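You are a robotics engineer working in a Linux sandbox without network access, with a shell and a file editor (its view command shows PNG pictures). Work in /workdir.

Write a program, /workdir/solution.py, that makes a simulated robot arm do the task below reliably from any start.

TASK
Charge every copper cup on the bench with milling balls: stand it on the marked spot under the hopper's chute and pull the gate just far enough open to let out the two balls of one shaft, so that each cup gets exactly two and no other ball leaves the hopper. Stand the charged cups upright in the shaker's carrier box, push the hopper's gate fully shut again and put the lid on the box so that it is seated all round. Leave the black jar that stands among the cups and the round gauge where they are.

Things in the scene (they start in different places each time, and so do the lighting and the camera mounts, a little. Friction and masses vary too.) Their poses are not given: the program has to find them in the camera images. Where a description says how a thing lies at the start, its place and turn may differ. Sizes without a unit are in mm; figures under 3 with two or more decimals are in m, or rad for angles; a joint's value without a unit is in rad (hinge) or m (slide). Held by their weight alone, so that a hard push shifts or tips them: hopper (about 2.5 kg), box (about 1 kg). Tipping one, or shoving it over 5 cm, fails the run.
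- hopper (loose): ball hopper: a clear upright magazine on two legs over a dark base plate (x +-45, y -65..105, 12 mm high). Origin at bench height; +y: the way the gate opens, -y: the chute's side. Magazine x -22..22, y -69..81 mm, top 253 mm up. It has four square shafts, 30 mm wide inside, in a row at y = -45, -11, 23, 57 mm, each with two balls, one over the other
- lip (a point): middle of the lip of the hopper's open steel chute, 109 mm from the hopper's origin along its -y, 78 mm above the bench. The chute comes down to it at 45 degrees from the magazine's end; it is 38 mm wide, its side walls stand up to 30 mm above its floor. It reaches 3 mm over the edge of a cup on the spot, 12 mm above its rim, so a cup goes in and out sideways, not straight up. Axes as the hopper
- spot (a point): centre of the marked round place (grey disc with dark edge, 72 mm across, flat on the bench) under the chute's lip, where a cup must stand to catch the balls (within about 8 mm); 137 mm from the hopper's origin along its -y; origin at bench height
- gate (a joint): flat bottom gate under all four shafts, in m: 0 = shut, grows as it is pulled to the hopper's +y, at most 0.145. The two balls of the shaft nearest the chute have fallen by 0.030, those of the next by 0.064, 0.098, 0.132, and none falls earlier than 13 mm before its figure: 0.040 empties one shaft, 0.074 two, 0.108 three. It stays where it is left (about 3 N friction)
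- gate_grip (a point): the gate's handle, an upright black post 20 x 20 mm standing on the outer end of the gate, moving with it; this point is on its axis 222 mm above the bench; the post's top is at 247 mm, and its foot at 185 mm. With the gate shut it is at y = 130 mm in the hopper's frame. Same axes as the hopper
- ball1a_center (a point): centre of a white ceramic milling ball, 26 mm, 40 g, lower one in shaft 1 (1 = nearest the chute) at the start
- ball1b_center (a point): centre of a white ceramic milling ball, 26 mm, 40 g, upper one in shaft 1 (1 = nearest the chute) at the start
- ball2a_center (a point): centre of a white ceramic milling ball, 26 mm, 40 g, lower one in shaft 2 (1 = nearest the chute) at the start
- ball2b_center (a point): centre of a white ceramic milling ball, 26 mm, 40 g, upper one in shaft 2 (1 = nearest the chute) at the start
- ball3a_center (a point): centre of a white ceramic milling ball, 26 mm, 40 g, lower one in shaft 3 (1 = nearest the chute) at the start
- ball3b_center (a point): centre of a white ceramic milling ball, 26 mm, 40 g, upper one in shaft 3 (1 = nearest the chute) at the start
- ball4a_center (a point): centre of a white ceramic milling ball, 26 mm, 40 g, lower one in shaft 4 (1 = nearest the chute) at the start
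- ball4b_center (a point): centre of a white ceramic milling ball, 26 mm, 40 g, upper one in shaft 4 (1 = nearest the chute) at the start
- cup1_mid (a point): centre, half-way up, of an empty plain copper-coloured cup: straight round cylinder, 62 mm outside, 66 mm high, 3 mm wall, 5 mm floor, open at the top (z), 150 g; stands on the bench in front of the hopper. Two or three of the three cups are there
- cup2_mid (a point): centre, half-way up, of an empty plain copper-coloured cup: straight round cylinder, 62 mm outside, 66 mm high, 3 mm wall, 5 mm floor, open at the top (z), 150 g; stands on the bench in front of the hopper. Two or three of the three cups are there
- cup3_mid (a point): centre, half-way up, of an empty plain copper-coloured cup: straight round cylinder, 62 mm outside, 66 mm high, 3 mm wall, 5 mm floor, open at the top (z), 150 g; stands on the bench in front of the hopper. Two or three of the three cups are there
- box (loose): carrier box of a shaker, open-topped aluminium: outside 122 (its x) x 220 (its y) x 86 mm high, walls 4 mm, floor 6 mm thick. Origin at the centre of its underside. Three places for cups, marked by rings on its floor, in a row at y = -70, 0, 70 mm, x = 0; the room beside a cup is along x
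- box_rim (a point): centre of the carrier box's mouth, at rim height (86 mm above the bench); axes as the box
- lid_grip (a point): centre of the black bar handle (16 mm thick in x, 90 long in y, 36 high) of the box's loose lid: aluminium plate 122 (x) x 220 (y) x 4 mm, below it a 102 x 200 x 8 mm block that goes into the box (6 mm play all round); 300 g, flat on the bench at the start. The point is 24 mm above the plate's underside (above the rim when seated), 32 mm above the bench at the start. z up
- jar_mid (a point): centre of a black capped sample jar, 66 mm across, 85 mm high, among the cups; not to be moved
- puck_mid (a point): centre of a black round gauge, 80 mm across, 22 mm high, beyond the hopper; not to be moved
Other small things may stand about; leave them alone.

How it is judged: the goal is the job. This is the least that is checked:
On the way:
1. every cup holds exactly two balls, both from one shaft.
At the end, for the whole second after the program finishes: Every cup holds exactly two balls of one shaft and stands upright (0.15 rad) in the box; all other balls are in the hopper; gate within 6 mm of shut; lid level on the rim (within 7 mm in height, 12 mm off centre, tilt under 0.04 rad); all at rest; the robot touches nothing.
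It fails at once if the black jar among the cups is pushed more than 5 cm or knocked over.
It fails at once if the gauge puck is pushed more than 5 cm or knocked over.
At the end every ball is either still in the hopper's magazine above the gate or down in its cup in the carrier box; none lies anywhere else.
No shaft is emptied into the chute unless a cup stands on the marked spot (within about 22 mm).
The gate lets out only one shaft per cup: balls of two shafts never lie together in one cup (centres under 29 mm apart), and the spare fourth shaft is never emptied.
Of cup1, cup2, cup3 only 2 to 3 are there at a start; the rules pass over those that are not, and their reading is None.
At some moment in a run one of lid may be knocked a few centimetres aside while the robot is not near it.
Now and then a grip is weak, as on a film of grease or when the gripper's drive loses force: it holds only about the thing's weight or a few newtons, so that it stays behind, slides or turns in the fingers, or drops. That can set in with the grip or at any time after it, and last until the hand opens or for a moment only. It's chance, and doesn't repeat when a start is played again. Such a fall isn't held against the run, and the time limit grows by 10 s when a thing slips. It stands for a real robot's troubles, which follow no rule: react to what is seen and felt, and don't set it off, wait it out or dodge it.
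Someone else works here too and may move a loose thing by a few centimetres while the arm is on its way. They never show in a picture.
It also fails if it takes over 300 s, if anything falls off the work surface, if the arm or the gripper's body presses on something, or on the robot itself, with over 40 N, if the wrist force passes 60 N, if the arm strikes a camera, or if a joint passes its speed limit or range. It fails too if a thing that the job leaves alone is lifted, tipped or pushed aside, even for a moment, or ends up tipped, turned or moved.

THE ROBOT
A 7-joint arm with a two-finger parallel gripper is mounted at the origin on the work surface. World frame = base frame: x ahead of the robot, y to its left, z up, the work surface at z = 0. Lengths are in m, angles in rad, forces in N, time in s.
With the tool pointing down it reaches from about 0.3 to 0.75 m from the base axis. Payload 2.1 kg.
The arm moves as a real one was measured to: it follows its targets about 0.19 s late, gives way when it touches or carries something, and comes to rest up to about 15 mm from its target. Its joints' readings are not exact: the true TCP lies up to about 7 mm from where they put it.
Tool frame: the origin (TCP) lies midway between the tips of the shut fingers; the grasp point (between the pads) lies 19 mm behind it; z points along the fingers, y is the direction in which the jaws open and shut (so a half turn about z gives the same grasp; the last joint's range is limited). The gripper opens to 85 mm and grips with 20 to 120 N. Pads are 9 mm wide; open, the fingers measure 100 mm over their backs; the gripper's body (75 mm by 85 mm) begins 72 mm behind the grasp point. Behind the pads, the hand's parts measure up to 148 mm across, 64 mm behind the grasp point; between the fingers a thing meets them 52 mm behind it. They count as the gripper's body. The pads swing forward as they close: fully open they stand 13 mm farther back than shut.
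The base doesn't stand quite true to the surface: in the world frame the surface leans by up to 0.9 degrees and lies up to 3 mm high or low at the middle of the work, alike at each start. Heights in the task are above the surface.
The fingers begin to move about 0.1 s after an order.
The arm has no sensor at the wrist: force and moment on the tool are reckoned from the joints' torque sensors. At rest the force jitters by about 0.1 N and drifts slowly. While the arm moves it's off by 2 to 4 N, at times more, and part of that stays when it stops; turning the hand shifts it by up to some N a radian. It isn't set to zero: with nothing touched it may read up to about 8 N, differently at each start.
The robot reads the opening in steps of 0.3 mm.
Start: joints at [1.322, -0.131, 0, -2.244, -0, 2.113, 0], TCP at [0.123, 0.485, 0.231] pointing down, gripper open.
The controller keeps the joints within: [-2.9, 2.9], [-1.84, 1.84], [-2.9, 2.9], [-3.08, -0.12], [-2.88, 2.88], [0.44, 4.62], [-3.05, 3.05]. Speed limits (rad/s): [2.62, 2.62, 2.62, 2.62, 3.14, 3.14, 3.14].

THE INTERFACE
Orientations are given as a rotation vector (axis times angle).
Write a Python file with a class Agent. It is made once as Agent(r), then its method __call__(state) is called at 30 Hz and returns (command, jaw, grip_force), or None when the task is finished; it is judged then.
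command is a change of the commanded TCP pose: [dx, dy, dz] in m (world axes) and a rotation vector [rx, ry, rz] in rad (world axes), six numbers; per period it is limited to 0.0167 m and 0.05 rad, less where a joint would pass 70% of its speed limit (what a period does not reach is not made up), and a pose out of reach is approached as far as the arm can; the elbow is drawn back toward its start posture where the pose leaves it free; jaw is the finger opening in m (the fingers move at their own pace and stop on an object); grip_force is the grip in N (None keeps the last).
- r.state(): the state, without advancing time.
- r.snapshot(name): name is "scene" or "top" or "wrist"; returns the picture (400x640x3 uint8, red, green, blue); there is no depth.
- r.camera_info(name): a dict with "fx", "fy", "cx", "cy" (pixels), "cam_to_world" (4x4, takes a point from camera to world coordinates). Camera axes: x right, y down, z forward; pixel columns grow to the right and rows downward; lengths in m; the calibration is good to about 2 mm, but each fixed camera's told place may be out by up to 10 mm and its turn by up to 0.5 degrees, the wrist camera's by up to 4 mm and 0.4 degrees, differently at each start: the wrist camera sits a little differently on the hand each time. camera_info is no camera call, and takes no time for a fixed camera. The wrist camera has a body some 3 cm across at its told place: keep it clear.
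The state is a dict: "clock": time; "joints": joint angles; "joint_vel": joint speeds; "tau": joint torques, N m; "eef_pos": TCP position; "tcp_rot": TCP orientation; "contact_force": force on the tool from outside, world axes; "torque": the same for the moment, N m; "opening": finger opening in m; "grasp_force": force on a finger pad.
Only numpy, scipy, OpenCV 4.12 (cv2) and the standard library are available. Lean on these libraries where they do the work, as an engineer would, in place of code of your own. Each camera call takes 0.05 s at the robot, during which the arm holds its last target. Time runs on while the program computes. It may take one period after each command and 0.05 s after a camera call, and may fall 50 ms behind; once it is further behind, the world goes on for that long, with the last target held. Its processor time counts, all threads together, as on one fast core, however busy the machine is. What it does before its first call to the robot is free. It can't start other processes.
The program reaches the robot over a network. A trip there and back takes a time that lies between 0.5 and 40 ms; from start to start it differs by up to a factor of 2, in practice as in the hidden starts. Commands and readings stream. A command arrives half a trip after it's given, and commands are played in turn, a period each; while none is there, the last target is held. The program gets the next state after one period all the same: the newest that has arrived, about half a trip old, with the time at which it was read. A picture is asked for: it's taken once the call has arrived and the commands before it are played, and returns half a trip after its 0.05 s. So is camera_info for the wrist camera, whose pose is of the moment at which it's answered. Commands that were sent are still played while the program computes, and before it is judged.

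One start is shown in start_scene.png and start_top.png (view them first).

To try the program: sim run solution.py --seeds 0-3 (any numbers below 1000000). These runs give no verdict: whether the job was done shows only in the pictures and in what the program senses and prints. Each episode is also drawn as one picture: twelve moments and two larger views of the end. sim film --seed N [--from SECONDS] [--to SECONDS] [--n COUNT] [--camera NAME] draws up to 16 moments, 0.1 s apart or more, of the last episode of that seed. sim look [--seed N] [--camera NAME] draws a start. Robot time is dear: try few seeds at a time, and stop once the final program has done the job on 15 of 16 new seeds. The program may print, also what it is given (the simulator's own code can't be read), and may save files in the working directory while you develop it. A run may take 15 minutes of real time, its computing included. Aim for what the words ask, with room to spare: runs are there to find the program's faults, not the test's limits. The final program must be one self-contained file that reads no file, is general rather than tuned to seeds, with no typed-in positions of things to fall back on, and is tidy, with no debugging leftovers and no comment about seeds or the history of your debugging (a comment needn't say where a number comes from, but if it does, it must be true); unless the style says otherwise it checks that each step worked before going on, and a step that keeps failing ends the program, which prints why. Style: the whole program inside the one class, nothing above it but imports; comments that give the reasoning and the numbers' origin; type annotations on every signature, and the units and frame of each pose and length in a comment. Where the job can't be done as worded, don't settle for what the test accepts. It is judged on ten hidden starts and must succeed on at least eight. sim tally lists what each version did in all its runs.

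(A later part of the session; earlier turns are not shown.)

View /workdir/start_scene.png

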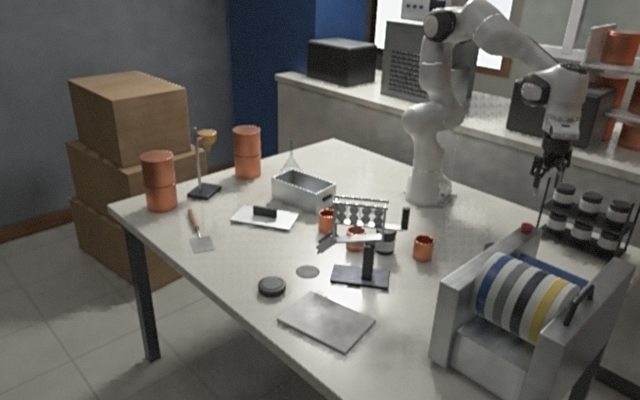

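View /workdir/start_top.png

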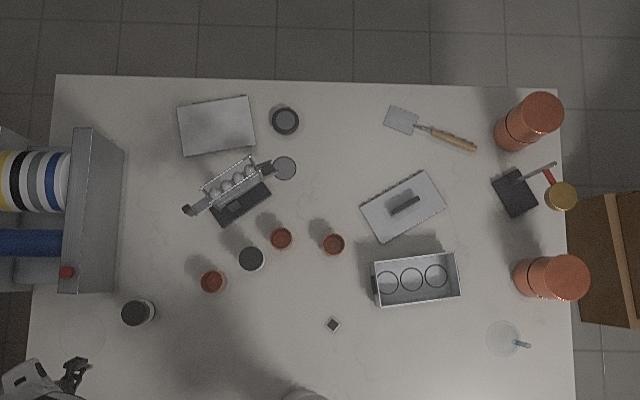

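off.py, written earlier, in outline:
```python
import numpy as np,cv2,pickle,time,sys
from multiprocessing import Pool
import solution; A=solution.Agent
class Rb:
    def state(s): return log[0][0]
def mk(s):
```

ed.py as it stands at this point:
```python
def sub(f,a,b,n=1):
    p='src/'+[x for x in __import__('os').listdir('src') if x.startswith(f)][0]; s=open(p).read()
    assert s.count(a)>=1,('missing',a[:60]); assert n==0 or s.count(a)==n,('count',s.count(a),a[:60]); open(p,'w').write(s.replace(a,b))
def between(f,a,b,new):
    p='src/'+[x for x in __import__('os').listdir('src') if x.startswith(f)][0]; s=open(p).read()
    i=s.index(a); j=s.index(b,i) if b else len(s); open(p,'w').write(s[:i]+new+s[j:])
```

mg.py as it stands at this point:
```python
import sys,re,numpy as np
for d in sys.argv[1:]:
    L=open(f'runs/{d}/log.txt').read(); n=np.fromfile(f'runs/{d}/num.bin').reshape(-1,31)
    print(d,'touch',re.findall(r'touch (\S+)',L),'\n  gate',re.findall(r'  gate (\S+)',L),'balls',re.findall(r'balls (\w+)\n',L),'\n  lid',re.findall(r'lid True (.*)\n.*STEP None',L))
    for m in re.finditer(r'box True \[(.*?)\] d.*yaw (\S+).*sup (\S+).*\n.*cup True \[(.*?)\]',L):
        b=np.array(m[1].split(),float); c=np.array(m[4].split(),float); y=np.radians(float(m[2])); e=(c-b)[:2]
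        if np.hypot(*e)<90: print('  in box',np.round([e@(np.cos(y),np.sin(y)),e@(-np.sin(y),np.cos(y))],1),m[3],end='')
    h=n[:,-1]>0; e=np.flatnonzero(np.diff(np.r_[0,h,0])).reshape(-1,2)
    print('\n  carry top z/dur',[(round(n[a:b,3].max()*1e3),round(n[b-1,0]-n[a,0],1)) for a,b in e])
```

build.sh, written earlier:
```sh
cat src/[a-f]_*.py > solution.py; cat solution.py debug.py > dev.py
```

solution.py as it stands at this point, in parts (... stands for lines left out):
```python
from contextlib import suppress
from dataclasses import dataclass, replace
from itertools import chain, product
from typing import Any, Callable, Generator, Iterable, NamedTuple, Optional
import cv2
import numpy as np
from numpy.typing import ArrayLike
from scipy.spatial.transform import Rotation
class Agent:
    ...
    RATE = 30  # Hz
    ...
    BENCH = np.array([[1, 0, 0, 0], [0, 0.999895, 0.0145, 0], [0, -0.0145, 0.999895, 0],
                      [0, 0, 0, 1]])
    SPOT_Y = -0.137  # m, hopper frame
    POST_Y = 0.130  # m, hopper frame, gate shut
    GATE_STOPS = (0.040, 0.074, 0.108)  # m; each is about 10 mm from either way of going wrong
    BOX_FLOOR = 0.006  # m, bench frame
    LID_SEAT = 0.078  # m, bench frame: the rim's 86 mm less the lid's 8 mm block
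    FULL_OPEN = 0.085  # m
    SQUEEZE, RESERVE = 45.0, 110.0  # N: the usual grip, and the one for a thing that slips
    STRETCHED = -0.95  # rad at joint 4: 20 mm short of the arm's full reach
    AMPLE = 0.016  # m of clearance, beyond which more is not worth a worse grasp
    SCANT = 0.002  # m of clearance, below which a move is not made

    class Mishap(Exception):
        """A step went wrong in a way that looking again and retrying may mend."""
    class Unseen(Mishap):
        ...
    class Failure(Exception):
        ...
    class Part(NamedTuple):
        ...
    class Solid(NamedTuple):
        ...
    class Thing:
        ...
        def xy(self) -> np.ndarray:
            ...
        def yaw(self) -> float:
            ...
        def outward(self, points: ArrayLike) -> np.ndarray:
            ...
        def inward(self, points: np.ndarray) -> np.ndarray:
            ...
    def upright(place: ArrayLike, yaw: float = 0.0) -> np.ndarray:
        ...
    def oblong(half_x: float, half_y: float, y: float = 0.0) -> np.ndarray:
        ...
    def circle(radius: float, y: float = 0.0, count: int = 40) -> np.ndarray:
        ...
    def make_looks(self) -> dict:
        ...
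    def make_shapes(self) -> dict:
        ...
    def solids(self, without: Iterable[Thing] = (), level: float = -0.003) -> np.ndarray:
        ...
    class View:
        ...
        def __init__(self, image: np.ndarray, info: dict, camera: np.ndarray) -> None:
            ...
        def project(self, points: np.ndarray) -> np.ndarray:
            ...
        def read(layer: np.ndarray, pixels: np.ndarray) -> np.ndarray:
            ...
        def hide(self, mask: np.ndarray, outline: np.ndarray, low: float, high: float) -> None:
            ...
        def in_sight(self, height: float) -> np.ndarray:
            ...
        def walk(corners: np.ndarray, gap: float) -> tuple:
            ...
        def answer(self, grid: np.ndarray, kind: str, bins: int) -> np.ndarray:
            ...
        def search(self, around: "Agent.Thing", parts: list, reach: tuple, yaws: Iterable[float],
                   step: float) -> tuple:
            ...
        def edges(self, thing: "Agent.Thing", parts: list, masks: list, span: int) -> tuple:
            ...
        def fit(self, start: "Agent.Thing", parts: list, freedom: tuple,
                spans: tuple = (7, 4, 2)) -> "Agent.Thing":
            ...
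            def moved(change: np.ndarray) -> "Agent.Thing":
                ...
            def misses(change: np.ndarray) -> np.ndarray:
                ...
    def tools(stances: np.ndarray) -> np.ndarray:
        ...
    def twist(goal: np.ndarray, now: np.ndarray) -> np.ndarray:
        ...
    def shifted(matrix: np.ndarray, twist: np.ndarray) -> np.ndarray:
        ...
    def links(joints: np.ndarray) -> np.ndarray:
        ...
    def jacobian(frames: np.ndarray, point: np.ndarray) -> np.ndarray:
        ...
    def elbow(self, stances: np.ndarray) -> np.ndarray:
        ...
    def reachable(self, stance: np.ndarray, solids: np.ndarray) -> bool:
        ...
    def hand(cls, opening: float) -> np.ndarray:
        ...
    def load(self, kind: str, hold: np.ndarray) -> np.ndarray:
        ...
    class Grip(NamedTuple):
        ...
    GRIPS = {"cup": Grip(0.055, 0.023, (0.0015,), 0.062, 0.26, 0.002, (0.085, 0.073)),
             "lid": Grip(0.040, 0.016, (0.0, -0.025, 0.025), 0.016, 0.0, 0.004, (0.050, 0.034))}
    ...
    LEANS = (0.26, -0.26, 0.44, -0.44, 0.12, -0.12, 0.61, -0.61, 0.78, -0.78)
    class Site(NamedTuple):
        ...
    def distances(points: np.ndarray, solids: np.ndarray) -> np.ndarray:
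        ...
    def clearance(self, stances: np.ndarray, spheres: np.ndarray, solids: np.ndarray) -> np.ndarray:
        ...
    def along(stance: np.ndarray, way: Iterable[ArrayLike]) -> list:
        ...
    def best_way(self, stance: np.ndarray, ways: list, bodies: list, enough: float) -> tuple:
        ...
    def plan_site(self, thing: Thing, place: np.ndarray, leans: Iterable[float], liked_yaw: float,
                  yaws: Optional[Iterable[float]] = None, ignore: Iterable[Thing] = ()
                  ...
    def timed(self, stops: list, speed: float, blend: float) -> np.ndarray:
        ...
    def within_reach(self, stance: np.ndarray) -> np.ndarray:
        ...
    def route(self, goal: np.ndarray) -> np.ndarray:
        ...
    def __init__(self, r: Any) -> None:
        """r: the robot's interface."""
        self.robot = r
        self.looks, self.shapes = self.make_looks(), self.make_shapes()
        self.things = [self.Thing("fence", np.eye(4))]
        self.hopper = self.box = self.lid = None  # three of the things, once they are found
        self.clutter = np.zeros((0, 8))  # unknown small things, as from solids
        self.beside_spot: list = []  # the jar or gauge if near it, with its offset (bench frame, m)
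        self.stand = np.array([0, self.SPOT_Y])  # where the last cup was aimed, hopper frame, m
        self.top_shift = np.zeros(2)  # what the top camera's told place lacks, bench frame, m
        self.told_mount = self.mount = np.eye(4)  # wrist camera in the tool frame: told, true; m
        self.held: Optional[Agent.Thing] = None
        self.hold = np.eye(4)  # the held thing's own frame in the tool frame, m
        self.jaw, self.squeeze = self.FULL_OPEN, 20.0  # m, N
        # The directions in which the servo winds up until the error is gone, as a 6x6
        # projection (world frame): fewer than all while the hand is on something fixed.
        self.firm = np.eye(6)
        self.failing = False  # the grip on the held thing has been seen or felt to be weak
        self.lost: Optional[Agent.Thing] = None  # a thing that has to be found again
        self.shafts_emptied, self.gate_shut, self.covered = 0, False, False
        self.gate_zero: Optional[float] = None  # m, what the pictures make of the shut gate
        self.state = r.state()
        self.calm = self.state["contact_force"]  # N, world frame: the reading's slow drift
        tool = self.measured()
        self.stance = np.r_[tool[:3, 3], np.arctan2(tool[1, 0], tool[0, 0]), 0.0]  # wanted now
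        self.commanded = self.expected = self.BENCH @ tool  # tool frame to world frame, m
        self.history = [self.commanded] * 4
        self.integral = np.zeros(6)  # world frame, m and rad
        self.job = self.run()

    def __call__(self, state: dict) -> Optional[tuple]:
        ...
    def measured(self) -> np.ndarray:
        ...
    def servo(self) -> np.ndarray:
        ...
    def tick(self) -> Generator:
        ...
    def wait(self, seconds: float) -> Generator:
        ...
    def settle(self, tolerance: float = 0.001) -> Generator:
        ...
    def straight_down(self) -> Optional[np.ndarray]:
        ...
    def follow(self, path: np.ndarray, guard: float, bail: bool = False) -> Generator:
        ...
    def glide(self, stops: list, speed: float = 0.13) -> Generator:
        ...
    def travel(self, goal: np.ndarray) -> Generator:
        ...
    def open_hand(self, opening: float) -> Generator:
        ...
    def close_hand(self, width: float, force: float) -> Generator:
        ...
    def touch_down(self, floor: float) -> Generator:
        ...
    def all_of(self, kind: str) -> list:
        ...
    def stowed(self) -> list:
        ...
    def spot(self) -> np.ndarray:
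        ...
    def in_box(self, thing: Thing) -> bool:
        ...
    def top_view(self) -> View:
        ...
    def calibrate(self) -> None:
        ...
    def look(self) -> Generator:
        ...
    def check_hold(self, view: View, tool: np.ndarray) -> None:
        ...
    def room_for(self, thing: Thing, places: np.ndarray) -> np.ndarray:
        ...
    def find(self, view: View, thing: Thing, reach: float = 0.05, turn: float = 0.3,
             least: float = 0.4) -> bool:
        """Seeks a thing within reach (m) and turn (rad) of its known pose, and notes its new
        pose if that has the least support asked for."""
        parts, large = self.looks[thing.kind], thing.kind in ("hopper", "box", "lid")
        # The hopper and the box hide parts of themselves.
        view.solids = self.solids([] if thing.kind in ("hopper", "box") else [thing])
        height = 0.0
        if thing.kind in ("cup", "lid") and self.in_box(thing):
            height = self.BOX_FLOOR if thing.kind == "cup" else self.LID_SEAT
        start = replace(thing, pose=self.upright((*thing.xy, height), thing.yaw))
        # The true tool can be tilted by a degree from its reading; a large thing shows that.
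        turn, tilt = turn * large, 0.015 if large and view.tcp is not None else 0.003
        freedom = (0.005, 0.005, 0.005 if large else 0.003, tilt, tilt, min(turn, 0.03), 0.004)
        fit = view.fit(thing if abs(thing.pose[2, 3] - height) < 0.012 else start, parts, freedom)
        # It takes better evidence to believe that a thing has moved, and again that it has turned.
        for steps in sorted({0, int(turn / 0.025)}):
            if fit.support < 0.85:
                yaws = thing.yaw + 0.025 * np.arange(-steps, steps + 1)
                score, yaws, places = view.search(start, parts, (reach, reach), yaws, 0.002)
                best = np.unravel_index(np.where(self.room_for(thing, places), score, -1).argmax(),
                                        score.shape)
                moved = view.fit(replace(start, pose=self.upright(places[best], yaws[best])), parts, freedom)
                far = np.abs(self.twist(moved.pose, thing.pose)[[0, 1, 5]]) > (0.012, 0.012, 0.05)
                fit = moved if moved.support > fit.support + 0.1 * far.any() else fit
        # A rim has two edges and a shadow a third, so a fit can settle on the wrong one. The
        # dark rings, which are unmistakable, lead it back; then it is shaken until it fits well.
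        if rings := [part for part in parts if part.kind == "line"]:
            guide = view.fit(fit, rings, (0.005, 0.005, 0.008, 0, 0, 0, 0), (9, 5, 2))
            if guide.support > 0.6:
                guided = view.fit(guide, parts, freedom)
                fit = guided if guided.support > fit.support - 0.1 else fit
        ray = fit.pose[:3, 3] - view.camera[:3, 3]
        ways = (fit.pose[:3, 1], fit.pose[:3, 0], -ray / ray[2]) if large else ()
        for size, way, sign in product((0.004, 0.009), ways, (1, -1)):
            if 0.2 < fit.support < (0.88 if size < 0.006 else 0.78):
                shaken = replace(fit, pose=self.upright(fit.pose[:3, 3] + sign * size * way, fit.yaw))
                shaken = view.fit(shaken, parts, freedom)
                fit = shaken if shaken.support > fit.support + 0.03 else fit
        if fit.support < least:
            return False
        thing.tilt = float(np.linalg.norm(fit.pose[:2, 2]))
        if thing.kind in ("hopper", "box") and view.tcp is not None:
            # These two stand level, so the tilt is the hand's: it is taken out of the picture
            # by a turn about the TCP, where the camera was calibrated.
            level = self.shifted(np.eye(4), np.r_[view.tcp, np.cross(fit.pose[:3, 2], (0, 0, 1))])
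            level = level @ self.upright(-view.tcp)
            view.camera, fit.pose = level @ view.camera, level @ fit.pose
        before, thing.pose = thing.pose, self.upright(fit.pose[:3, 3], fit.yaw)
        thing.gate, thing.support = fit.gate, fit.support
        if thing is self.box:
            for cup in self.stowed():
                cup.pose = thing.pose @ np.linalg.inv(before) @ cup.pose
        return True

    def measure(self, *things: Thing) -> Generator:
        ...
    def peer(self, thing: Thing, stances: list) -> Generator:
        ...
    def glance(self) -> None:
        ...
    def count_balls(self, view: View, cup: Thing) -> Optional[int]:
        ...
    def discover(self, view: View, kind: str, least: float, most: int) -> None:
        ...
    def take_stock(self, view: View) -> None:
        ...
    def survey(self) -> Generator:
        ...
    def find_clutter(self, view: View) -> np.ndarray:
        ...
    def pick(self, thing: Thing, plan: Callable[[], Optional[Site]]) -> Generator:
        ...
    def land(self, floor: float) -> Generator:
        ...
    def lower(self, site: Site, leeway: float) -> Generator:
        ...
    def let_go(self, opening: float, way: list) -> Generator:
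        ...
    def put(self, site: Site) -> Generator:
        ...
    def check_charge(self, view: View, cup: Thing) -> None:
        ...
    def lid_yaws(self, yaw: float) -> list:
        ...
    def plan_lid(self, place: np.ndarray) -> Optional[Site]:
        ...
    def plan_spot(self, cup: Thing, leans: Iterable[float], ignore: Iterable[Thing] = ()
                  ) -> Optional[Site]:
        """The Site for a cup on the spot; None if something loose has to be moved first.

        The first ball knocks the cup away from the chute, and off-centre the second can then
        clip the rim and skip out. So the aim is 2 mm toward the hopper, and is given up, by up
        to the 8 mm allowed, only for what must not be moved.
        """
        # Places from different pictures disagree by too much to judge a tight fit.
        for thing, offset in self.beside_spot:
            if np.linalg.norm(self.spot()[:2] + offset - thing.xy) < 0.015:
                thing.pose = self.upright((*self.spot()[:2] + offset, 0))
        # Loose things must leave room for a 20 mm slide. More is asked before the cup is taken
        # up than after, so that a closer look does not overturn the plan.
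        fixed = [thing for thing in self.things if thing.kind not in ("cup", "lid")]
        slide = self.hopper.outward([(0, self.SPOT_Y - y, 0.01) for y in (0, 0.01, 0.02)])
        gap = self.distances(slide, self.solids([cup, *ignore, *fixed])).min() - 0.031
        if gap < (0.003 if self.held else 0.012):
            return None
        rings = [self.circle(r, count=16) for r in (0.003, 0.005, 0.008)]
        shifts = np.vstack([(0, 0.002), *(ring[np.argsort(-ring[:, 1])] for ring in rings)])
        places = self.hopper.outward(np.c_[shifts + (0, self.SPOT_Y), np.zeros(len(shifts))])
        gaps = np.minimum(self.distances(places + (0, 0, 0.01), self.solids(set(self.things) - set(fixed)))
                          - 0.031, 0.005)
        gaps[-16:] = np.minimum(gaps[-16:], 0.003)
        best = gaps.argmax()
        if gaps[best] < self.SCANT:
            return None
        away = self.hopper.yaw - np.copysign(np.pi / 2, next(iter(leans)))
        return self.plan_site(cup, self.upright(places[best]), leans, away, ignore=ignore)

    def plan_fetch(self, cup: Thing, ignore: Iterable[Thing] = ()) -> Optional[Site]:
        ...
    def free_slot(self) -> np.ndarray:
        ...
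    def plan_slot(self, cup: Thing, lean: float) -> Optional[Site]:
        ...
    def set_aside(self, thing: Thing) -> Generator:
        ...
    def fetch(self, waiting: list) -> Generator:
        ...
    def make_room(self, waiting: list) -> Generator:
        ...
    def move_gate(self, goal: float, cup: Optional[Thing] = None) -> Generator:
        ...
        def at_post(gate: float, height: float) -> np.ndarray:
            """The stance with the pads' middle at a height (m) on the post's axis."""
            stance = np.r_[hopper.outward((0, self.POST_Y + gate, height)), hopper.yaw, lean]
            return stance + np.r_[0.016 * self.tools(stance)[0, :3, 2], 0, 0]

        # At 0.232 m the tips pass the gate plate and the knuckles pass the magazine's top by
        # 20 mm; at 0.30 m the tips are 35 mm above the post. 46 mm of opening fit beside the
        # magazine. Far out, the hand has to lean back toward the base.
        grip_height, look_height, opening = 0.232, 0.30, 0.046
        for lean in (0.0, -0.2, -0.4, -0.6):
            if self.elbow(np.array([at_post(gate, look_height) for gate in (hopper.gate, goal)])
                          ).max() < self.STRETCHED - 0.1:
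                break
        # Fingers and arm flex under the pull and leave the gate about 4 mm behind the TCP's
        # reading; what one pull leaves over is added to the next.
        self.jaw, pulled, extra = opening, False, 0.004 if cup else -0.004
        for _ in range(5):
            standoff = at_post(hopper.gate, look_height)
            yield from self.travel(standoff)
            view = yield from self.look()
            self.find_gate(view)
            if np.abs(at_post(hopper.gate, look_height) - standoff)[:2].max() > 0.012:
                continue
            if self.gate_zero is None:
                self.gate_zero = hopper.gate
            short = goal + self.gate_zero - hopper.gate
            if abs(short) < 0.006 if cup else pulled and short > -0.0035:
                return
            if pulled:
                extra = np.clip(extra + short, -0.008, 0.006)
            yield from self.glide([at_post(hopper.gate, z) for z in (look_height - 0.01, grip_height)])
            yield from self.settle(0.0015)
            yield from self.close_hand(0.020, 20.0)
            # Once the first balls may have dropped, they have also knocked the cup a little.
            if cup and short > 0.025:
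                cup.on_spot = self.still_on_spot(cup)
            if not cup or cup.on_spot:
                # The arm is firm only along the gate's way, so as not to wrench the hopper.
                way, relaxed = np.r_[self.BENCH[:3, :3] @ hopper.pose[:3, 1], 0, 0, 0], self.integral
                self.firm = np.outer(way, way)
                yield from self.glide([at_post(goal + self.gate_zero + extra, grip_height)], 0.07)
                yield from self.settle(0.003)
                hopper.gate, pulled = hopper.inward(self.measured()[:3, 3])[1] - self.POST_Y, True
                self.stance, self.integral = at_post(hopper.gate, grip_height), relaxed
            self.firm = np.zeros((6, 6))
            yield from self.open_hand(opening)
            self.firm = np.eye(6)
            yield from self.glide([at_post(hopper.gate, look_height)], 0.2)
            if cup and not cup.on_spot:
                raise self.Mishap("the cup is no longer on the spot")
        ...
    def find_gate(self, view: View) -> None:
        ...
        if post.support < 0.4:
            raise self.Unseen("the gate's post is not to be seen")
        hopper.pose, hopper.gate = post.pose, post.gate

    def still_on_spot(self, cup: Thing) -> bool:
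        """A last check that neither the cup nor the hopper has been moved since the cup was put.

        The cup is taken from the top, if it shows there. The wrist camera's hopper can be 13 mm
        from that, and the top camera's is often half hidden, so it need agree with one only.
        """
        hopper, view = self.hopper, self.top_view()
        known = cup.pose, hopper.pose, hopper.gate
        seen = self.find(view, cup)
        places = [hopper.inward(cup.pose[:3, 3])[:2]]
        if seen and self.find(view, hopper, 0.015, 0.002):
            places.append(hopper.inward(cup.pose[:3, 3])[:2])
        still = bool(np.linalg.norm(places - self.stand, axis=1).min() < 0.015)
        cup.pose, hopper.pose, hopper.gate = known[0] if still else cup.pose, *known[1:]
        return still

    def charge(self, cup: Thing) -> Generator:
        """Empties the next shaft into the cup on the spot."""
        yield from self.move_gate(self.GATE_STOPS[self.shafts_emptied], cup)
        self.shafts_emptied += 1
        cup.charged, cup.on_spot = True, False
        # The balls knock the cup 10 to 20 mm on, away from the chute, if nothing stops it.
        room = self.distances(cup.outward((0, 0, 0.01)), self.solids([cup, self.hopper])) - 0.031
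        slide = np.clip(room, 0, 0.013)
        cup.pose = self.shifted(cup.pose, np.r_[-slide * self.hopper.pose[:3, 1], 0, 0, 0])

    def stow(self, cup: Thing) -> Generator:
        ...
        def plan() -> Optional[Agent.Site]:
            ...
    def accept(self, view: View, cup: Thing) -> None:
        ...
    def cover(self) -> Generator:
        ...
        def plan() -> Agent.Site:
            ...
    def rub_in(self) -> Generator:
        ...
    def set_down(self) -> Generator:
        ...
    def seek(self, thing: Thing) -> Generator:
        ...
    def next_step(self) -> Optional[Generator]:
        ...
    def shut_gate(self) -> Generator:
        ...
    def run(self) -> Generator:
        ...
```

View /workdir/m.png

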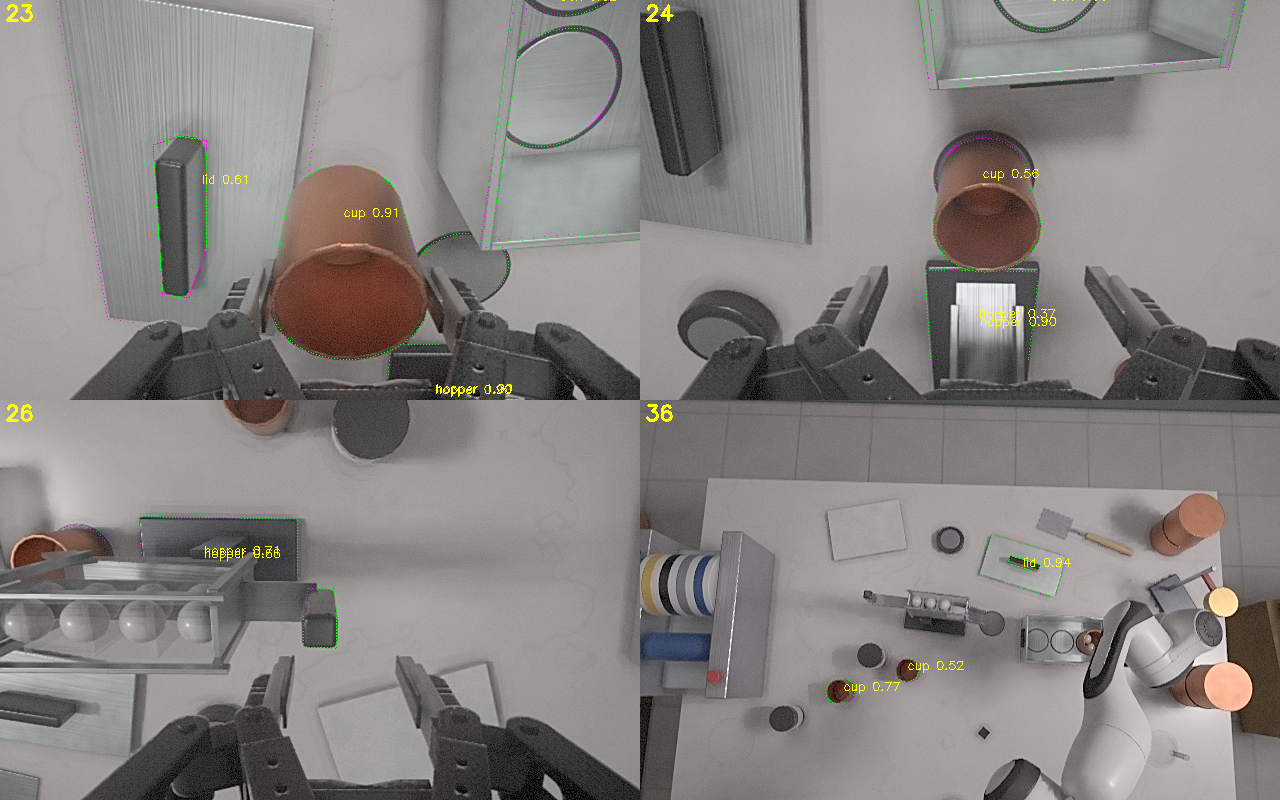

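```bash
cd /workdir && cat > t30.py <<'E'
from off import *
a=A(Rb()); T=a.Thing; U=a.upright; r=np.radians
def add(k,p,y=0,**kw):
    t=T(k,U(np.array(p)/1e3,r(y)),**kw); a.things.append(t); return t
a.box=add('box',(487.6,-294.7,-6.2),-2.6); a.hopper=add('hopper',(544.6,29.4,8.7),-7.4,gate=.042); a.lid=add('lid',(705.6,-192.6,0),-16.7)
c0=add('cup',(483.6,-368.3,-.7),stowed=True); c1=add('cup',(404,119,0)); c2=add('cup',(351.8,298,0)); add('jar',(443,214,0)); add('jar',(270,427,0)); add('puck',(771,16.6,0))
a.stance=np.array([.486,-.382,.107,-1.616,.26])
for hp in ((544.6,29.4,8.7),(544.6,29.4,-2),(553.6,46,-2),(552.7,25.8,-.7)):
    a.hopper.pose=U(np.array(hp)/1e3,r(-7.4))
    print(hp,[(l,(s:=a.plan_spot(c1,[l])) and round(s.merit*1e3,1)) for l in a.LEANS], a.plan_spot(c1,a.LEANS,[a.lid,c1,c2]) is not None)
E
OMP_NUM_THREADS=1 python3 t30.py
```

```text
(544.6, 29.4, 8.7) [(0.26, None), (-0.26, None), (0.44, None), (-0.44, None), (0.12, None), (-0.12, None), (0.61, None), (-0.61, None), (0.78, None), (-0.78, None)] False
(544.6, 29.4, -2) [(0.26, np.float64(9.1)), (-0.26, np.float64(12.0)), (0.44, np.float64(12.2)), (-0.44, np.float64(10.2)), (0.12, None), (-0.12, np.float64(9.3)), (0.61, np.float64(10.5)), (-0.61, np.float64(8.5)), (0.78, np.float64(8.8)), (-0.78, np.float64(2.8))] True
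(553.6, 46, -2) [(0.26, np.float64(9.1)), (-0.26, np.float64(12.0)), (0.44, np.float64(12.2)), (-0.44, np.float64(10.2)), (0.12, None), (-0.12, np.float64(9.3)), (0.61, np.float64(10.5)), (-0.61, np.float64(8.5)), (0.78, np.float64(8.8)), (-0.78, np.float64(6.5))] True
(552.7, 25.8, -0.7) [(0.26, np.float64(9.1)), (-0.26, np.float64(12.0)), (0.44, np.float64(12.2)), (-0.44, np.float64(10.2)), (0.12, None), (-0.12, np.float64(9.3)), (0.61, np.float64(10.5)), (-0.61, np.float64(8.5)), (0.78, np.float64(8.8)), (-0.78, np.float64(4.1))] True
```

```bash
cd /workdir && cat > t31.py <<'E'
import glob,re,os,numpy as np
R={'spot':[],'slot':[],'lid':[]}
for d in sorted(glob.glob('runs/*/log.txt'),key=os.path.getmtime)[-60:]:
    hz=bz=None; step=None; put=None
    for l in open(d):
        m=re.search(r'find \d+ (hopper|box) True \[([^\]]*)\]',l)
        if m:
            z=float(m[2].split()[2])
            if m[1]=='hopper': hz=z
            else: bz=z
        if 'STEP' in l: step=l.split()[-1]; put=None
        if ' PUT ' in l: put=(hz,bz)
        m=re.search(r'touch (-?[\d.]+)',l)
        if m and put:
            k={'fetch':'spot','stow':'slot','cover':'lid'}.get(step)
            if k: R[k].append((put[0] if k=='spot' else put[1],float(m[1])))
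            put=None
for k,v in R.items():
    v=np.array(v); print(k,len(v),'z',np.percentile(v[:,0],[0,5,25,50,75,95,100]).round(1),'touch',np.percentile(v[:,1],[0,5,25,50,75,95,100]).round(1),'sum',np.percentile(v.sum(1),[0,5,25,50,75,95,100]).round(1),'sd',v[:,1].std().round(1),v.sum(1).std().round(1), [round((v[:,1]+v[:,0]-(w*(v[:,0]+3)-3)).std(),2) for w in (0,.25,.5,.75,1)])
E
python3 t31.py
```

```text
spot 94 z [-3.9 -2.9 -2.  -0.5  0.4  2.2  9.5] touch [-7.3 -4.7 -3.1 -2.1 -1.   0.7  7.9] sum [-5.4 -4.3 -3.5 -2.8 -2.1 -0.2  5.1] sd 2.0 1.6 [np.float64(1.59), np.float64(1.5), np.float64(1.54), np.float64(1.72), np.float64(2.0)]
slot 70 z [-14.5  -7.2  -5.   -4.   -2.9  -0.9   4.6] touch [-10.3  -5.1  -2.8  -1.8  -1.1   1.4   9.5] sum [-8.6 -7.7 -6.6 -6.  -5.1 -4.  -2.6] sd 2.6 1.2 [np.float64(1.17), np.float64(1.22), np.float64(1.55), np.float64(2.04), np.float64(2.59)]
lid 22 z [-5.8 -5.5 -4.  -3.  -1.2  1.6  1.8] touch [-7.7 -7.5 -3.8 -2.6 -1.  -0.1  0.4] sum [-6.9 -6.7 -5.9 -5.4 -4.6 -4.2 -2.4] sd 2.2 1.0 [np.float64(0.96), np.float64(1.01), np.float64(1.31), np.float64(1.73), np.float64(2.2)]
```

```bash
cd /workdir && grep -l "no longer on the spot" runs/*/log.txt | xargs ls -lt | head; ls runs | wc -l; cat > t32.py <<'E'
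import glob,re,os,numpy as np
def P(m): return np.array(m.split(),float)
for d in sorted(glob.glob('runs/*/log.txt'),key=os.path.getmtime)[-45:]:
    L=open(d).read().split('\n'); step=None; hop=cup=None
    for i,l in enumerate(L):
        if 'STEP' in l: step=l.split()[-1]
        m=re.search(r'find \d+ hopper True \[([^\]]*)\].*yaw (\S+)',l)
        if m and 'closed' not in L[i-3]: hop=(P(m[1]),np.radians(float(m[2])))
        if step=='charge' and ' closed ' in l and 'VIEW' in L[i+1] and 'cup' in L[i+2]:
            c=re.search(r'cup (\w+) \[([^\]]*)\].*?(sup (\S+)|$)',L[i+2]); h=re.search(r'hopper (\w+) \[([^\]]*)\].*yaw (\S+).*?(sup (\S+)|$)',L[i+3])
            def rel(c,h,y): 
                v=c[:2]-h[:2]; return (np.array([v[0]*np.cos(y)+v[1]*np.sin(y),-v[0]*np.sin(y)+v[1]*np.cos(y)+135])).round(0)
            print(d[5:16],c[1],c[4],rel(P(c[2]),*hop), h and h[1]=='True' and (h[5],rel(P(c[2]),P(h[2]),np.radians(float(h[3])))))
E
python3 t32.py
```

```text
-rw-r--r-- 1 agent agent 12143 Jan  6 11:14 runs/23397174810/log.txt
-rw-r--r-- 1 agent agent 20617 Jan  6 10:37 runs/23133759506/log.txt
-rw-r--r-- 1 agent agent 19124 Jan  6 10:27 runs/23075633336/log.txt
-rw-r--r-- 1 agent agent  5062 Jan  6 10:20 runs/23075592355/log.txt
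40
225801780/l True [0.68, [2. 2.] None
225801780/l True [0.05, [  4. -12.] None
225801780/l True [0.04, [  4. -12.] None
225801780/l True [0.04, [  4. -13.] None
225801780/l True [0.05, [  5. -12.] None
226204848/l True [0.33, [-0. -7.] ('[0.57,', array([-5., -5.]))
226204848/l True [0.34, [ 2. -2.] ('[0.54,', array([-2., -4.]))
226432813/l True [0.17, [10. -5.] ('[0.44,', array([ 1., -6.]))
226432813/l True [0.21, [ 7. -5.] ('[0.49,', array([-3., -8.]))
226432711/l True [0.17, [-5. -7.] ('[0.63,', array([-5., -4.]))
226432711/l True [0.11, [-4. -7.] ('[0.49,', array([-4., -7.]))
226877559/l True 0.48 [-2. -2.] ('0.72', array([-1., -2.]))
226877811/l True 0.60 [13. -5.] False
226877811/l True 0.70 [11. -5.] ('0.52', array([ 1., -7.]))
226877588/l True 0.75 [-3. -1.] False
226877588/l True 0.80 [-3. -1.] False
226877588/l True 0.67 [-2.  3.] ('0.62', array([-4., -2.]))
226877879/l True 0.74 [-1. -5.] ('0.65', array([-4., -5.]))
226877879/l True 0.83 [-7. -3.] ('0.71', array([-10.,  -8.]))
226877879/l True 0.68 [3. 2.] ('0.71', array([-1., -3.]))
227665630/l True 0.81 [-8. -5.] ('0.50', array([-4., -3.]))
227665630/l True 0.71 [-6. -6.] ('0.64', array([-4., -5.]))
227665553/l True 0.72 [  6. -12.] ('0.73', array([-0., -4.]))
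227665553/l True 0.65 [  5. -18.] ('0.64', array([-2., -4.]))
227665651/l True 0.75 [ 11. -11.] ('0.56', array([-1., -5.]))
227665651/l True 0.77 [ 10. -14.] ('0.45', array([-3., -7.]))
227665651/l True 0.85 [ 14. -19.] ('0.43', array([-4., -7.]))
227665652/l True 0.74 [ 2. -9.] ('0.73', array([-1., -6.]))
227665652/l True 0.65 [-0. -6.] ('0.73', array([-3., -7.]))
227665652/l True 0.62 [ 3. -9.] ('0.58', array([ 1., -8.]))
228187172/l True 0.69 [-5. -8.] ('0.59', array([-2., -5.]))
228187020/l True 0.53 [-2. -3.] ('0.75', array([-3., -4.]))
228187181/l True 0.64 [ 9. -4.] ('0.50', array([-1., -3.]))
228187181/l True 0.77 [10. -4.] ('0.62', array([-3., -7.]))
228675729/l True 0.66 [ 4. -6.] ('0.50', array([ 1., -2.]))
228675729/l True 0.59 [ 7. -6.] ('0.67', array([ 1., -6.]))
228675732/l True 0.57 [3. 3.] ('0.60', array([6., 2.]))
228675732/l True 0.52 [-7. -4.] ('0.65', array([-2., -4.]))
228675732/l True 0.49 [5. 2.] ('0.60', array([6., 1.]))
228676975/l True 0.90 [ 1. -6.] ('0.74', array([-2., -2.]))
228676975/l True 0.51 [5. 3.] ('0.70', array([-1.,  3.]))
228676975/l True 0.63 [-2. -4.] ('0.69', array([-5.,  0.]))
229356537/l True 0.57 [3. 5.] ('0.61', array([4., 6.]))
229356537/l True 0.70 [-0. -4.] ('0.77', array([-3., -5.]))
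229356595/l True 0.56 [ 3. -9.] ('0.74', array([-1., -4.]))
229356595/l False None [5. 2.] ('0.58', array([0., 4.]))
229356593/l True 0.57 [2. 1.] ('0.55', array([4., 6.]))
229356593/l True 0.54 [ 5. -1.] ('0.53', array([2., 2.]))
23075592355 False None [10. 10.] ('0.63', array([11., 23.]))
23075632416 True 0.46 [ 2. -8.] ('0.66', array([ 2., -4.]))
23075632416 True 0.60 [ 6. -1.] ('0.71', array([4., 4.]))
23075633336 False None [7. 8.] ('0.74', array([2., 8.]))
23075633336 True 0.47 [18. -6.] ('0.57', array([15., -8.]))
23075633336 False None [10.  8.] ('0.61', array([6., 7.]))
23133764957 False None [18.  7.] None
23133774487 True 0.50 [  3. -10.] ('0.59', array([ 0., -9.]))
23133774487 True 0.60 [ -1. -10.] False
23133783410 True 0.73 [ 8. -3.] ('0.73', array([ 6., -3.]))
23133783410 True 0.53 [ 8. -2.] ('0.65', array([ 9., -3.]))
23133759506 True 0.51 [ 2. -2.] ('0.52', array([  2., -27.]))
23133759506 False None [4. 8.] None
23133759506 False None [3. 2.] None
23133759506 False None [2. 5.] None
23323289486 True 0.55 [  7. -11.] ('0.49', array([ 6., -2.]))
23323289486 True 0.62 [ 10. -12.] ('0.45', array([ 8., -3.]))
23323319634 True 0.47 [ -0. -11.] ('0.47', array([ -1., -10.]))
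23323319634 True 0.52 [ 3. -6.] ('0.48', array([ 4., -7.]))
23323304627 True 0.41 [5. 1.] ('0.50', array([6., 3.]))
23323304627 True 0.46 [  7. -10.] ('0.58', array([ 8., -9.]))
23323304627 True 0.53 [  9. -12.] ('0.58', array([ 5., -9.]))
23323294220 False None [ 3. 13.] None
23397161636 False None [ 2. 13.] None
23397174810 True 0.43 [ 15. -13.] False
23397174810 True 0.60 [15. -5.] ('0.41', array([11., -5.]))
23397173799 True 0.49 [ 6. -0.] ('0.50', array([10.,  3.]))
23397173799 True 0.49 [ 7. -1.] ('0.50', array([13., -1.]))
23397173799 True 0.49 [ 2. -5.] ('0.55', array([ 6., -5.]))
23397159607 False None [5. 1.] None
23397159607 True 0.45 [ 7. -8.] ('0.60', array([ 7., -7.]))
23397159607 True 0.47 [  8. -11.] ('0.58', array([ 9., -5.]))
```

```bash
cd /workdir && cat > p18.py <<'E'
from ed import *
sub('a','''    FULL_OPEN = 0.085  # m
''','''    # m, bench frame. One picture can misjudge a height by 10 mm, so heights are kept to the
    # range in which the hand felt the bench in trials.
    LEVELS = (-0.007, 0.002)
    FULL_OPEN = 0.085  # m
''')
sub('e','''        before, thing.pose = thing.pose, self.upright(fit.pose[:3, 3], fit.yaw)
''','''        if thing is not self.hopper:  # its post, far above the bench, is gripped as it is seen
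            fit.pose[2, 3] = height + np.clip(fit.pose[2, 3] - height, *self.LEVELS)
        before, thing.pose = thing.pose, self.upright(fit.pose[:3, 3], fit.yaw)
''')
sub('f','''        gaps = np.minimum(self.distances(places + (0, 0, 0.01)''','''        places[:, 2] = np.clip(places[:, 2], *self.LEVELS)
        gaps = np.minimum(self.distances(places + (0, 0, 0.01)''')
between('f','''        The cup is taken from the top, if it shows there.''','''    def charge(''','''        The cup is taken from the top, if it shows there. The wrist camera's hopper can be 20 mm
        from that, and the top camera's is often half hidden, so it need agree with one only.
        If a cup that was put afresh shows where the last doubted one did, the cameras are at fault.
        """
        hopper, view = self.hopper, self.top_view()
        known = cup.pose, hopper.pose, hopper.gate
        seen = self.find(view, cup, least=0.45)
        places = [hopper.inward(cup.pose[:3, 3])[:2]]
        if seen and self.find(view, hopper, 0.015, 0.002):
            places.append(hopper.inward(cup.pose[:3, 3])[:2])
        hopper.pose, hopper.gate = known[1:]
        if (np.linalg.norm(places - self.stand, axis=1).min() < 0.017
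                or any(np.linalg.norm(cup.xy - place) < 0.008 for place in self.doubted)):
            cup.pose = known[0]
            return True
        self.doubted.append(cup.xy)
        return False

''')
sub('d','''        self.top_shift = np.zeros(2)''','''        self.doubted: list = []  # where cups seemed to have left the spot, bench frame, m
        self.top_shift = np.zeros(2)''')
E
python3 p18.py && sh build.sh && OMP_NUM_THREADS=1 python3 t30.py && grep -n "fit.pose\[2, 3\] = " -B12 -A8 solution.py
```

```text
(544.6, 29.4, 8.7) [(0.26, np.float64(9.1)), (-0.26, np.float64(12.0)), (0.44, np.float64(12.2)), (-0.44, np.float64(10.2)), (0.12, None), (-0.12, np.float64(9.3)), (0.61, np.float64(10.5)), (-0.61, np.float64(8.5)), (0.78, np.float64(8.5)), (-0.78, np.float64(6.8))] True
(544.6, 29.4, -2) [(0.26, np.float64(9.1)), (-0.26, np.float64(12.0)), (0.44, np.float64(12.2)), (-0.44, np.float64(10.2)), (0.12, None), (-0.12, np.float64(9.3)), (0.61, np.float64(10.5)), (-0.61, np.float64(8.5)), (0.78, np.float64(8.8)), (-0.78, np.float64(2.8))] True
(553.6, 46, -2) [(0.26, np.float64(9.1)), (-0.26, np.float64(12.0)), (0.44, np.float64(12.2)), (-0.44, np.float64(10.2)), (0.12, None), (-0.12, np.float64(9.3)), (0.61, np.float64(10.5)), (-0.61, np.float64(8.5)), (0.78, np.float64(8.8)), (-0.78, np.float64(6.5))] True
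(552.7, 25.8, -0.7) [(0.26, np.float64(9.1)), (-0.26, np.float64(12.0)), (0.44, np.float64(12.2)), (-0.44, np.float64(10.2)), (0.12, None), (-0.12, np.float64(9.3)), (0.61, np.float64(10.5)), (-0.61, np.float64(8.5)), (0.78, np.float64(8.8)), (-0.78, np.float64(4.1))] True
1060-                shaken = view.fit(shaken, parts, freedom)
1061-                fit = shaken if shaken.support > fit.support + 0.03 else fit
1062-        if fit.support < least:
1063-            return False
1064-        thing.tilt = float(np.linalg.norm(fit.pose[:2, 2]))
1065-        if thing.kind in ("hopper", "box") and view.tcp is not None:
1066-            # These two stand level, so the tilt is the hand's: it is taken out of the picture
1067-            # by a turn about the TCP, where the camera was calibrated.
1068-            level = self.shifted(np.eye(4), np.r_[view.tcp, np.cross(fit.pose[:3, 2], (0, 0, 1))])
1069-            level = level @ self.upright(-view.tcp)
1070-            view.camera, fit.pose = level @ view.camera, level @ fit.pose
1071-        if thing is not self.hopper:  # its post, far above the bench, is gripped as it is seen
1072:            fit.pose[2, 3] = height + np.clip(fit.pose[2, 3] - height, *self.LEVELS)
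1073-        before, thing.pose = thing.pose, self.upright(fit.pose[:3, 3], fit.yaw)
1074-        thing.gate, thing.support = fit.gate, fit.support
1075-        if thing is self.box:
1076-            for cup in self.stowed():
1077-                cup.pose = thing.pose @ np.linalg.inv(before) @ cup.pose
1078-        return True
1079-
1080-    def measure(self, *things: Thing) -> Generator:
```

```bash
cd /workdir && sim run dev.py --seeds 108,110,111,112 2>&1 | tail -40
```

```text
seed 108: ran (185.42 s, 18.73 s of it while the program computed)
  peaks (forces smoothed over 0.04 s; joint_speed as a share of its limit): {'wrist_N': 12.71, 'joint_speed': 0.57}; upsets: ['cup1 was moved 27 mm at 13.1 s', 'lid knocked at 37.9 s']
  printed:
    DIR /workdir/runs/23441373419
    22 s: the cup crept in the hand; trying again
    Done: 3 cups charged and boxed, gate shut, lid seated.
seed 110: ran (128.83 s, 10.31 s of it while the program computed)
  peaks (forces smoothed over 0.04 s; joint_speed as a share of its limit): {'wrist_N': 13.03, 'joint_speed': 0.52}; upsets: ['lid knocked at 43.7 s']
  printed:
    DIR /workdir/runs/23441405015
    111 s: the grip on the lid is weak; trying again
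    Done: 2 cups charged and boxed, gate shut, lid seated.
seed 111: ran (185.32 s, 13.28 s of it while the program computed)
  peaks (forces smoothed over 0.04 s; joint_speed as a share of its limit): {'wrist_N': 11.57, 'joint_speed': 0.58}; upsets: ['lid knocked at 26.1 s']
  printed:
    DIR /workdir/runs/23441404039
    86 s: the grip on the cup is weak; trying again
    113 s: the cup crept in the hand; trying again
    Done: 3 cups charged and boxed, gate shut, lid seated.
seed 112: ran (128.04 s, 9.57 s of it while the program computed)
  peaks (forces smoothed over 0.04 s; joint_speed as a share of its limit): {'wrist_N': 11.84, 'joint_speed': 0.62}; upsets: ['lid knocked at 35.3 s']
  printed:
    DIR /workdir/runs/23441405626
    Done: 2 cups charged and boxed, gate shut, lid seated.
seed 108 drawn, picture: /workdir/pics/film_49_108.png
seed 110 drawn, picture: /workdir/pics/film_49_110.png
seed 111 drawn, picture: /workdir/pics/film_49_111.png
seed 112 drawn, picture: /workdir/pics/film_49_112.png
4 run
```

View /workdir/pics/film_49_108.png

```bash
cd /workdir && python3 mg.py 23441373419 23441405015 23441404039 23441405626; grep -h MISHAP -B6 runs/23441373419/log.txt runs/23441404039/log.txt | grep -v find; sim tally | tail -30; awk 'length>110' solution.py | wc -l; awk 'length>100' solution.py | wc -l
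```

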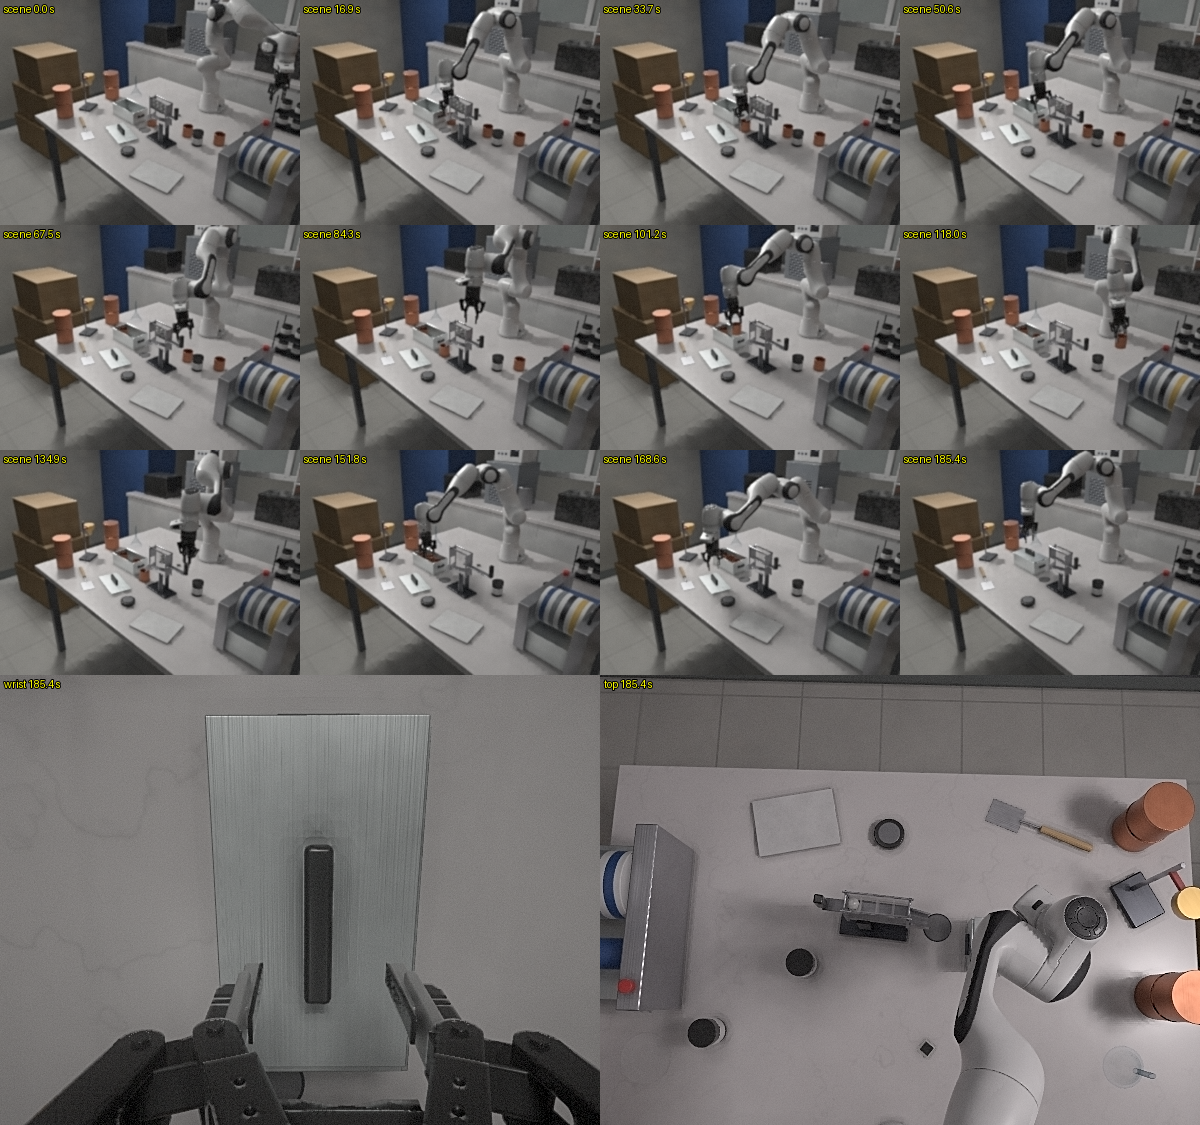

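```text
23441373419 touch ['-1.1', '-0.2', '-2.7', '-4.1', '-2.9', '-1.3', '-2.7', '-5.7'] 
  gate ['1.2', '0.2', '39.5', '41.7', '39.8', '74.3', '74.3', '72.8', '107.4', '106.3', '-1.2'] balls ['2', '2', '2', '2', '2', '2'] 
  lid ['[ 484.5 -294.3   72.3] d [-4.3  0.5 -2.4] yaw -2.8 g 0.0 sup 0.88 tilt 0.028']
  in box [ -1.7 -72.8] 0.96  in box [-2.2 70. ] 0.80  in box [-3.4 -1.6] 0.86
  carry top z/dur [(47, np.float64(3.0)), (150, np.float64(8.6)), (142, np.float64(8.7)), (150, np.float64(9.9)), (141, np.float64(8.6)), (175, np.float64(10.5)), (144, np.float64(8.3)), (169, np.float64(12.1))]
23441405015 touch ['1.5', '-1.2', '-2.2', '-1.7', '-5.0'] 
  gate ['1.1', '42.7', '42.7', '42.3', '76.6', '76.0', '-0.6'] balls ['2', '2', '2', '2'] 
  lid ['[ 365.2 -310.8   73.7] d [-6.6  1.   1. ] yaw -5.4 g 0.0 sup 0.93 tilt 0.040']
  in box [ -1.4 -75.4] 0.84  in box [ 0.1 68.1] 0.72
  carry top z/dur [(78, np.float64(6.7)), (143, np.float64(9.9)), (80, np.float64(6.6)), (141, np.float64(9.1)), (19, np.float64(0.1)), (167, np.float64(11.4))]
23441404039 touch ['-0.7', '-1.2', '-3.7', '-1.6', '-10.2', '-0.4', '-2.2', '-4.1'] 
  gate ['1.2', '40.2', '40.1', '72.7', '71.0', '106.3', '107.0', '-5.7'] balls ['2', '2', '2', '2', '2', '2', '2'] 
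  lid ['[ 468.9 -403.2   71. ] d [-3.6  0.8 -2.7] yaw -5.7 g 0.0 sup 0.93 tilt 0.014']
  in box [ -1.  -74.3] 0.93  in box [-1.1 70.6] 0.92  in box [ 0.1 -2.8] 0.67
  carry top z/dur [(125, np.float64(8.1)), (148, np.float64(12.9)), (80, np.float64(6.4)), (31, np.float64(0.1)), (141, np.float64(9.1)), (51, np.float64(3.1)), (150, np.float64(7.9)), (139, np.float64(8.6)), (171, np.float64(12.8))]
23441405626 touch ['0.6', '-2.4', '1.7', '-0.8', '-1.2'] 
  gate ['0.6', '43.6', '43.6', '74.3', '73.1', '-1.2'] balls ['2', '2', '2', '2'] 
  lid ['[ 372.1 -385.5   71. ] d [-5.6  0.6 -3.9] yaw 0.4 g 0.0 sup 0.88 tilt 0.030']
  in box [ -1.2 -74.2] 0.89  in box [-1.7 72.1] 0.88
  carry top z/dur [(80, np.float64(6.9)), (146, np.float64(11.8)), (300, np.float64(11.1)), (142, np.float64(9.2)), (167, np.float64(12.1))]
17.9 closed 0.05978700000000001 54.78470909467433
18.1 VIEW 7 [ 0.447 -0.131  0.027  1.436 -0.26 ]
18.1   hold [  5.6   0.3 -22.5] sup 0.51 tilt [-0.002  0.001]
19.3 VIEW 8 [ 0.447 -0.131  0.047  1.436 -0.26 ]
19.3   hold [  7.2  -0.2 -20.4] sup 0.63 tilt [0.007 0.005]
21.0 touch -1.1 xyerr [ 1.2 -0.5]
22.1 MISHAP the cup crept in the hand
--
82.2   balls 2
84.0 close [ 0.578 -0.001  0.031 -1.723  0.26 ] [-0.1 -0.7  1.1]
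84.5 closed 0.059241 52.69807074362234
84.6 VIEW 33 [ 0.578 -0.001  0.031 -1.723  0.26 ]
84.6   hold [  0.1  -0.  -21.9] sup 0.82 tilt [-0.001  0.002]
85.8 MISHAP the grip on the cup is weak
--
108.6 closed 0.05978700000000001 49.7623088232649
108.8 VIEW 43 [ 0.44   0.213  0.031  1.42  -0.26 ]
108.8   hold [  5.4  -0.5 -22.4] sup 1.00 tilt [0.    0.001]
109.8 VIEW 44 [ 0.44   0.213  0.051  1.42  -0.26 ]
109.8   hold [  8.8   0.1 -20.2] sup 1.00 tilt [0.005 0.001]
111.8 touch -10.2 xyerr [-0.6  0.1]
112.9 MISHAP the cup crept in the hand
versions 1-6: 6 runs
version 7, dev.py: 3 runs, on seeds 0-2; peak wrist force 12 N, highest fall 145 mm, largest shift of a thing to be left alone 0 mm
version 8, dev.py: 4 runs, on seeds 1-4; peak wrist force 14 N, highest fall 145 mm, largest shift of a thing to be left alone 0 mm
version 9, dev.py: 4 runs, on seeds 16,19,23,30; peak wrist force 12 N, highest fall 138 mm, largest shift of a thing to be left alone 0 mm
version 10, devA.py: 2 runs, on seeds 2,69; peak wrist force 10 N, highest fall 138 mm, largest shift of a thing to be left alone 0 mm
version 11, devB.py: 2 runs, on seeds 1,19; peak wrist force 11 N, highest fall 136 mm, largest shift of a thing to be left alone 0 mm
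version 12, dev.py: 4 runs, on seeds 19,25,32,69; peak wrist force 12 N, highest fall 135 mm, largest shift of a thing to be left alone 4 mm
version 13, dev.py: 4 runs, on seeds 100-103; peak wrist force 13 N, highest fall 127 mm, largest shift of a thing to be left alone 0 mm
version 14, dev.py: 4 runs, on seeds 32,224,274,276; peak wrist force 28 N, highest fall 121 mm, largest shift of a thing to be left alone 30 mm
version 15, dev.py: 4 runs, on seeds 104-105,274,276; peak wrist force 13 N, highest fall 126 mm, largest shift of a thing to be left alone 2 mm
version 16, dev.py: 4 runs, on seeds 105-107,276; peak wrist force 19 N, highest fall 132 mm, largest shift of a thing to be left alone 1 mm
version 17, dev.py: 4 runs, on seeds 106,108-109,276; peak wrist force 21 N, highest fall 131 mm, largest shift of a thing to be left alone 0 mm
version 18, dev.py: 4 runs, on seeds 108,110-112; peak wrist force 13 N, highest fall 131 mm, largest shift of a thing to be left alone 0 mm
The program as it stands hasn't run.
1
40
```

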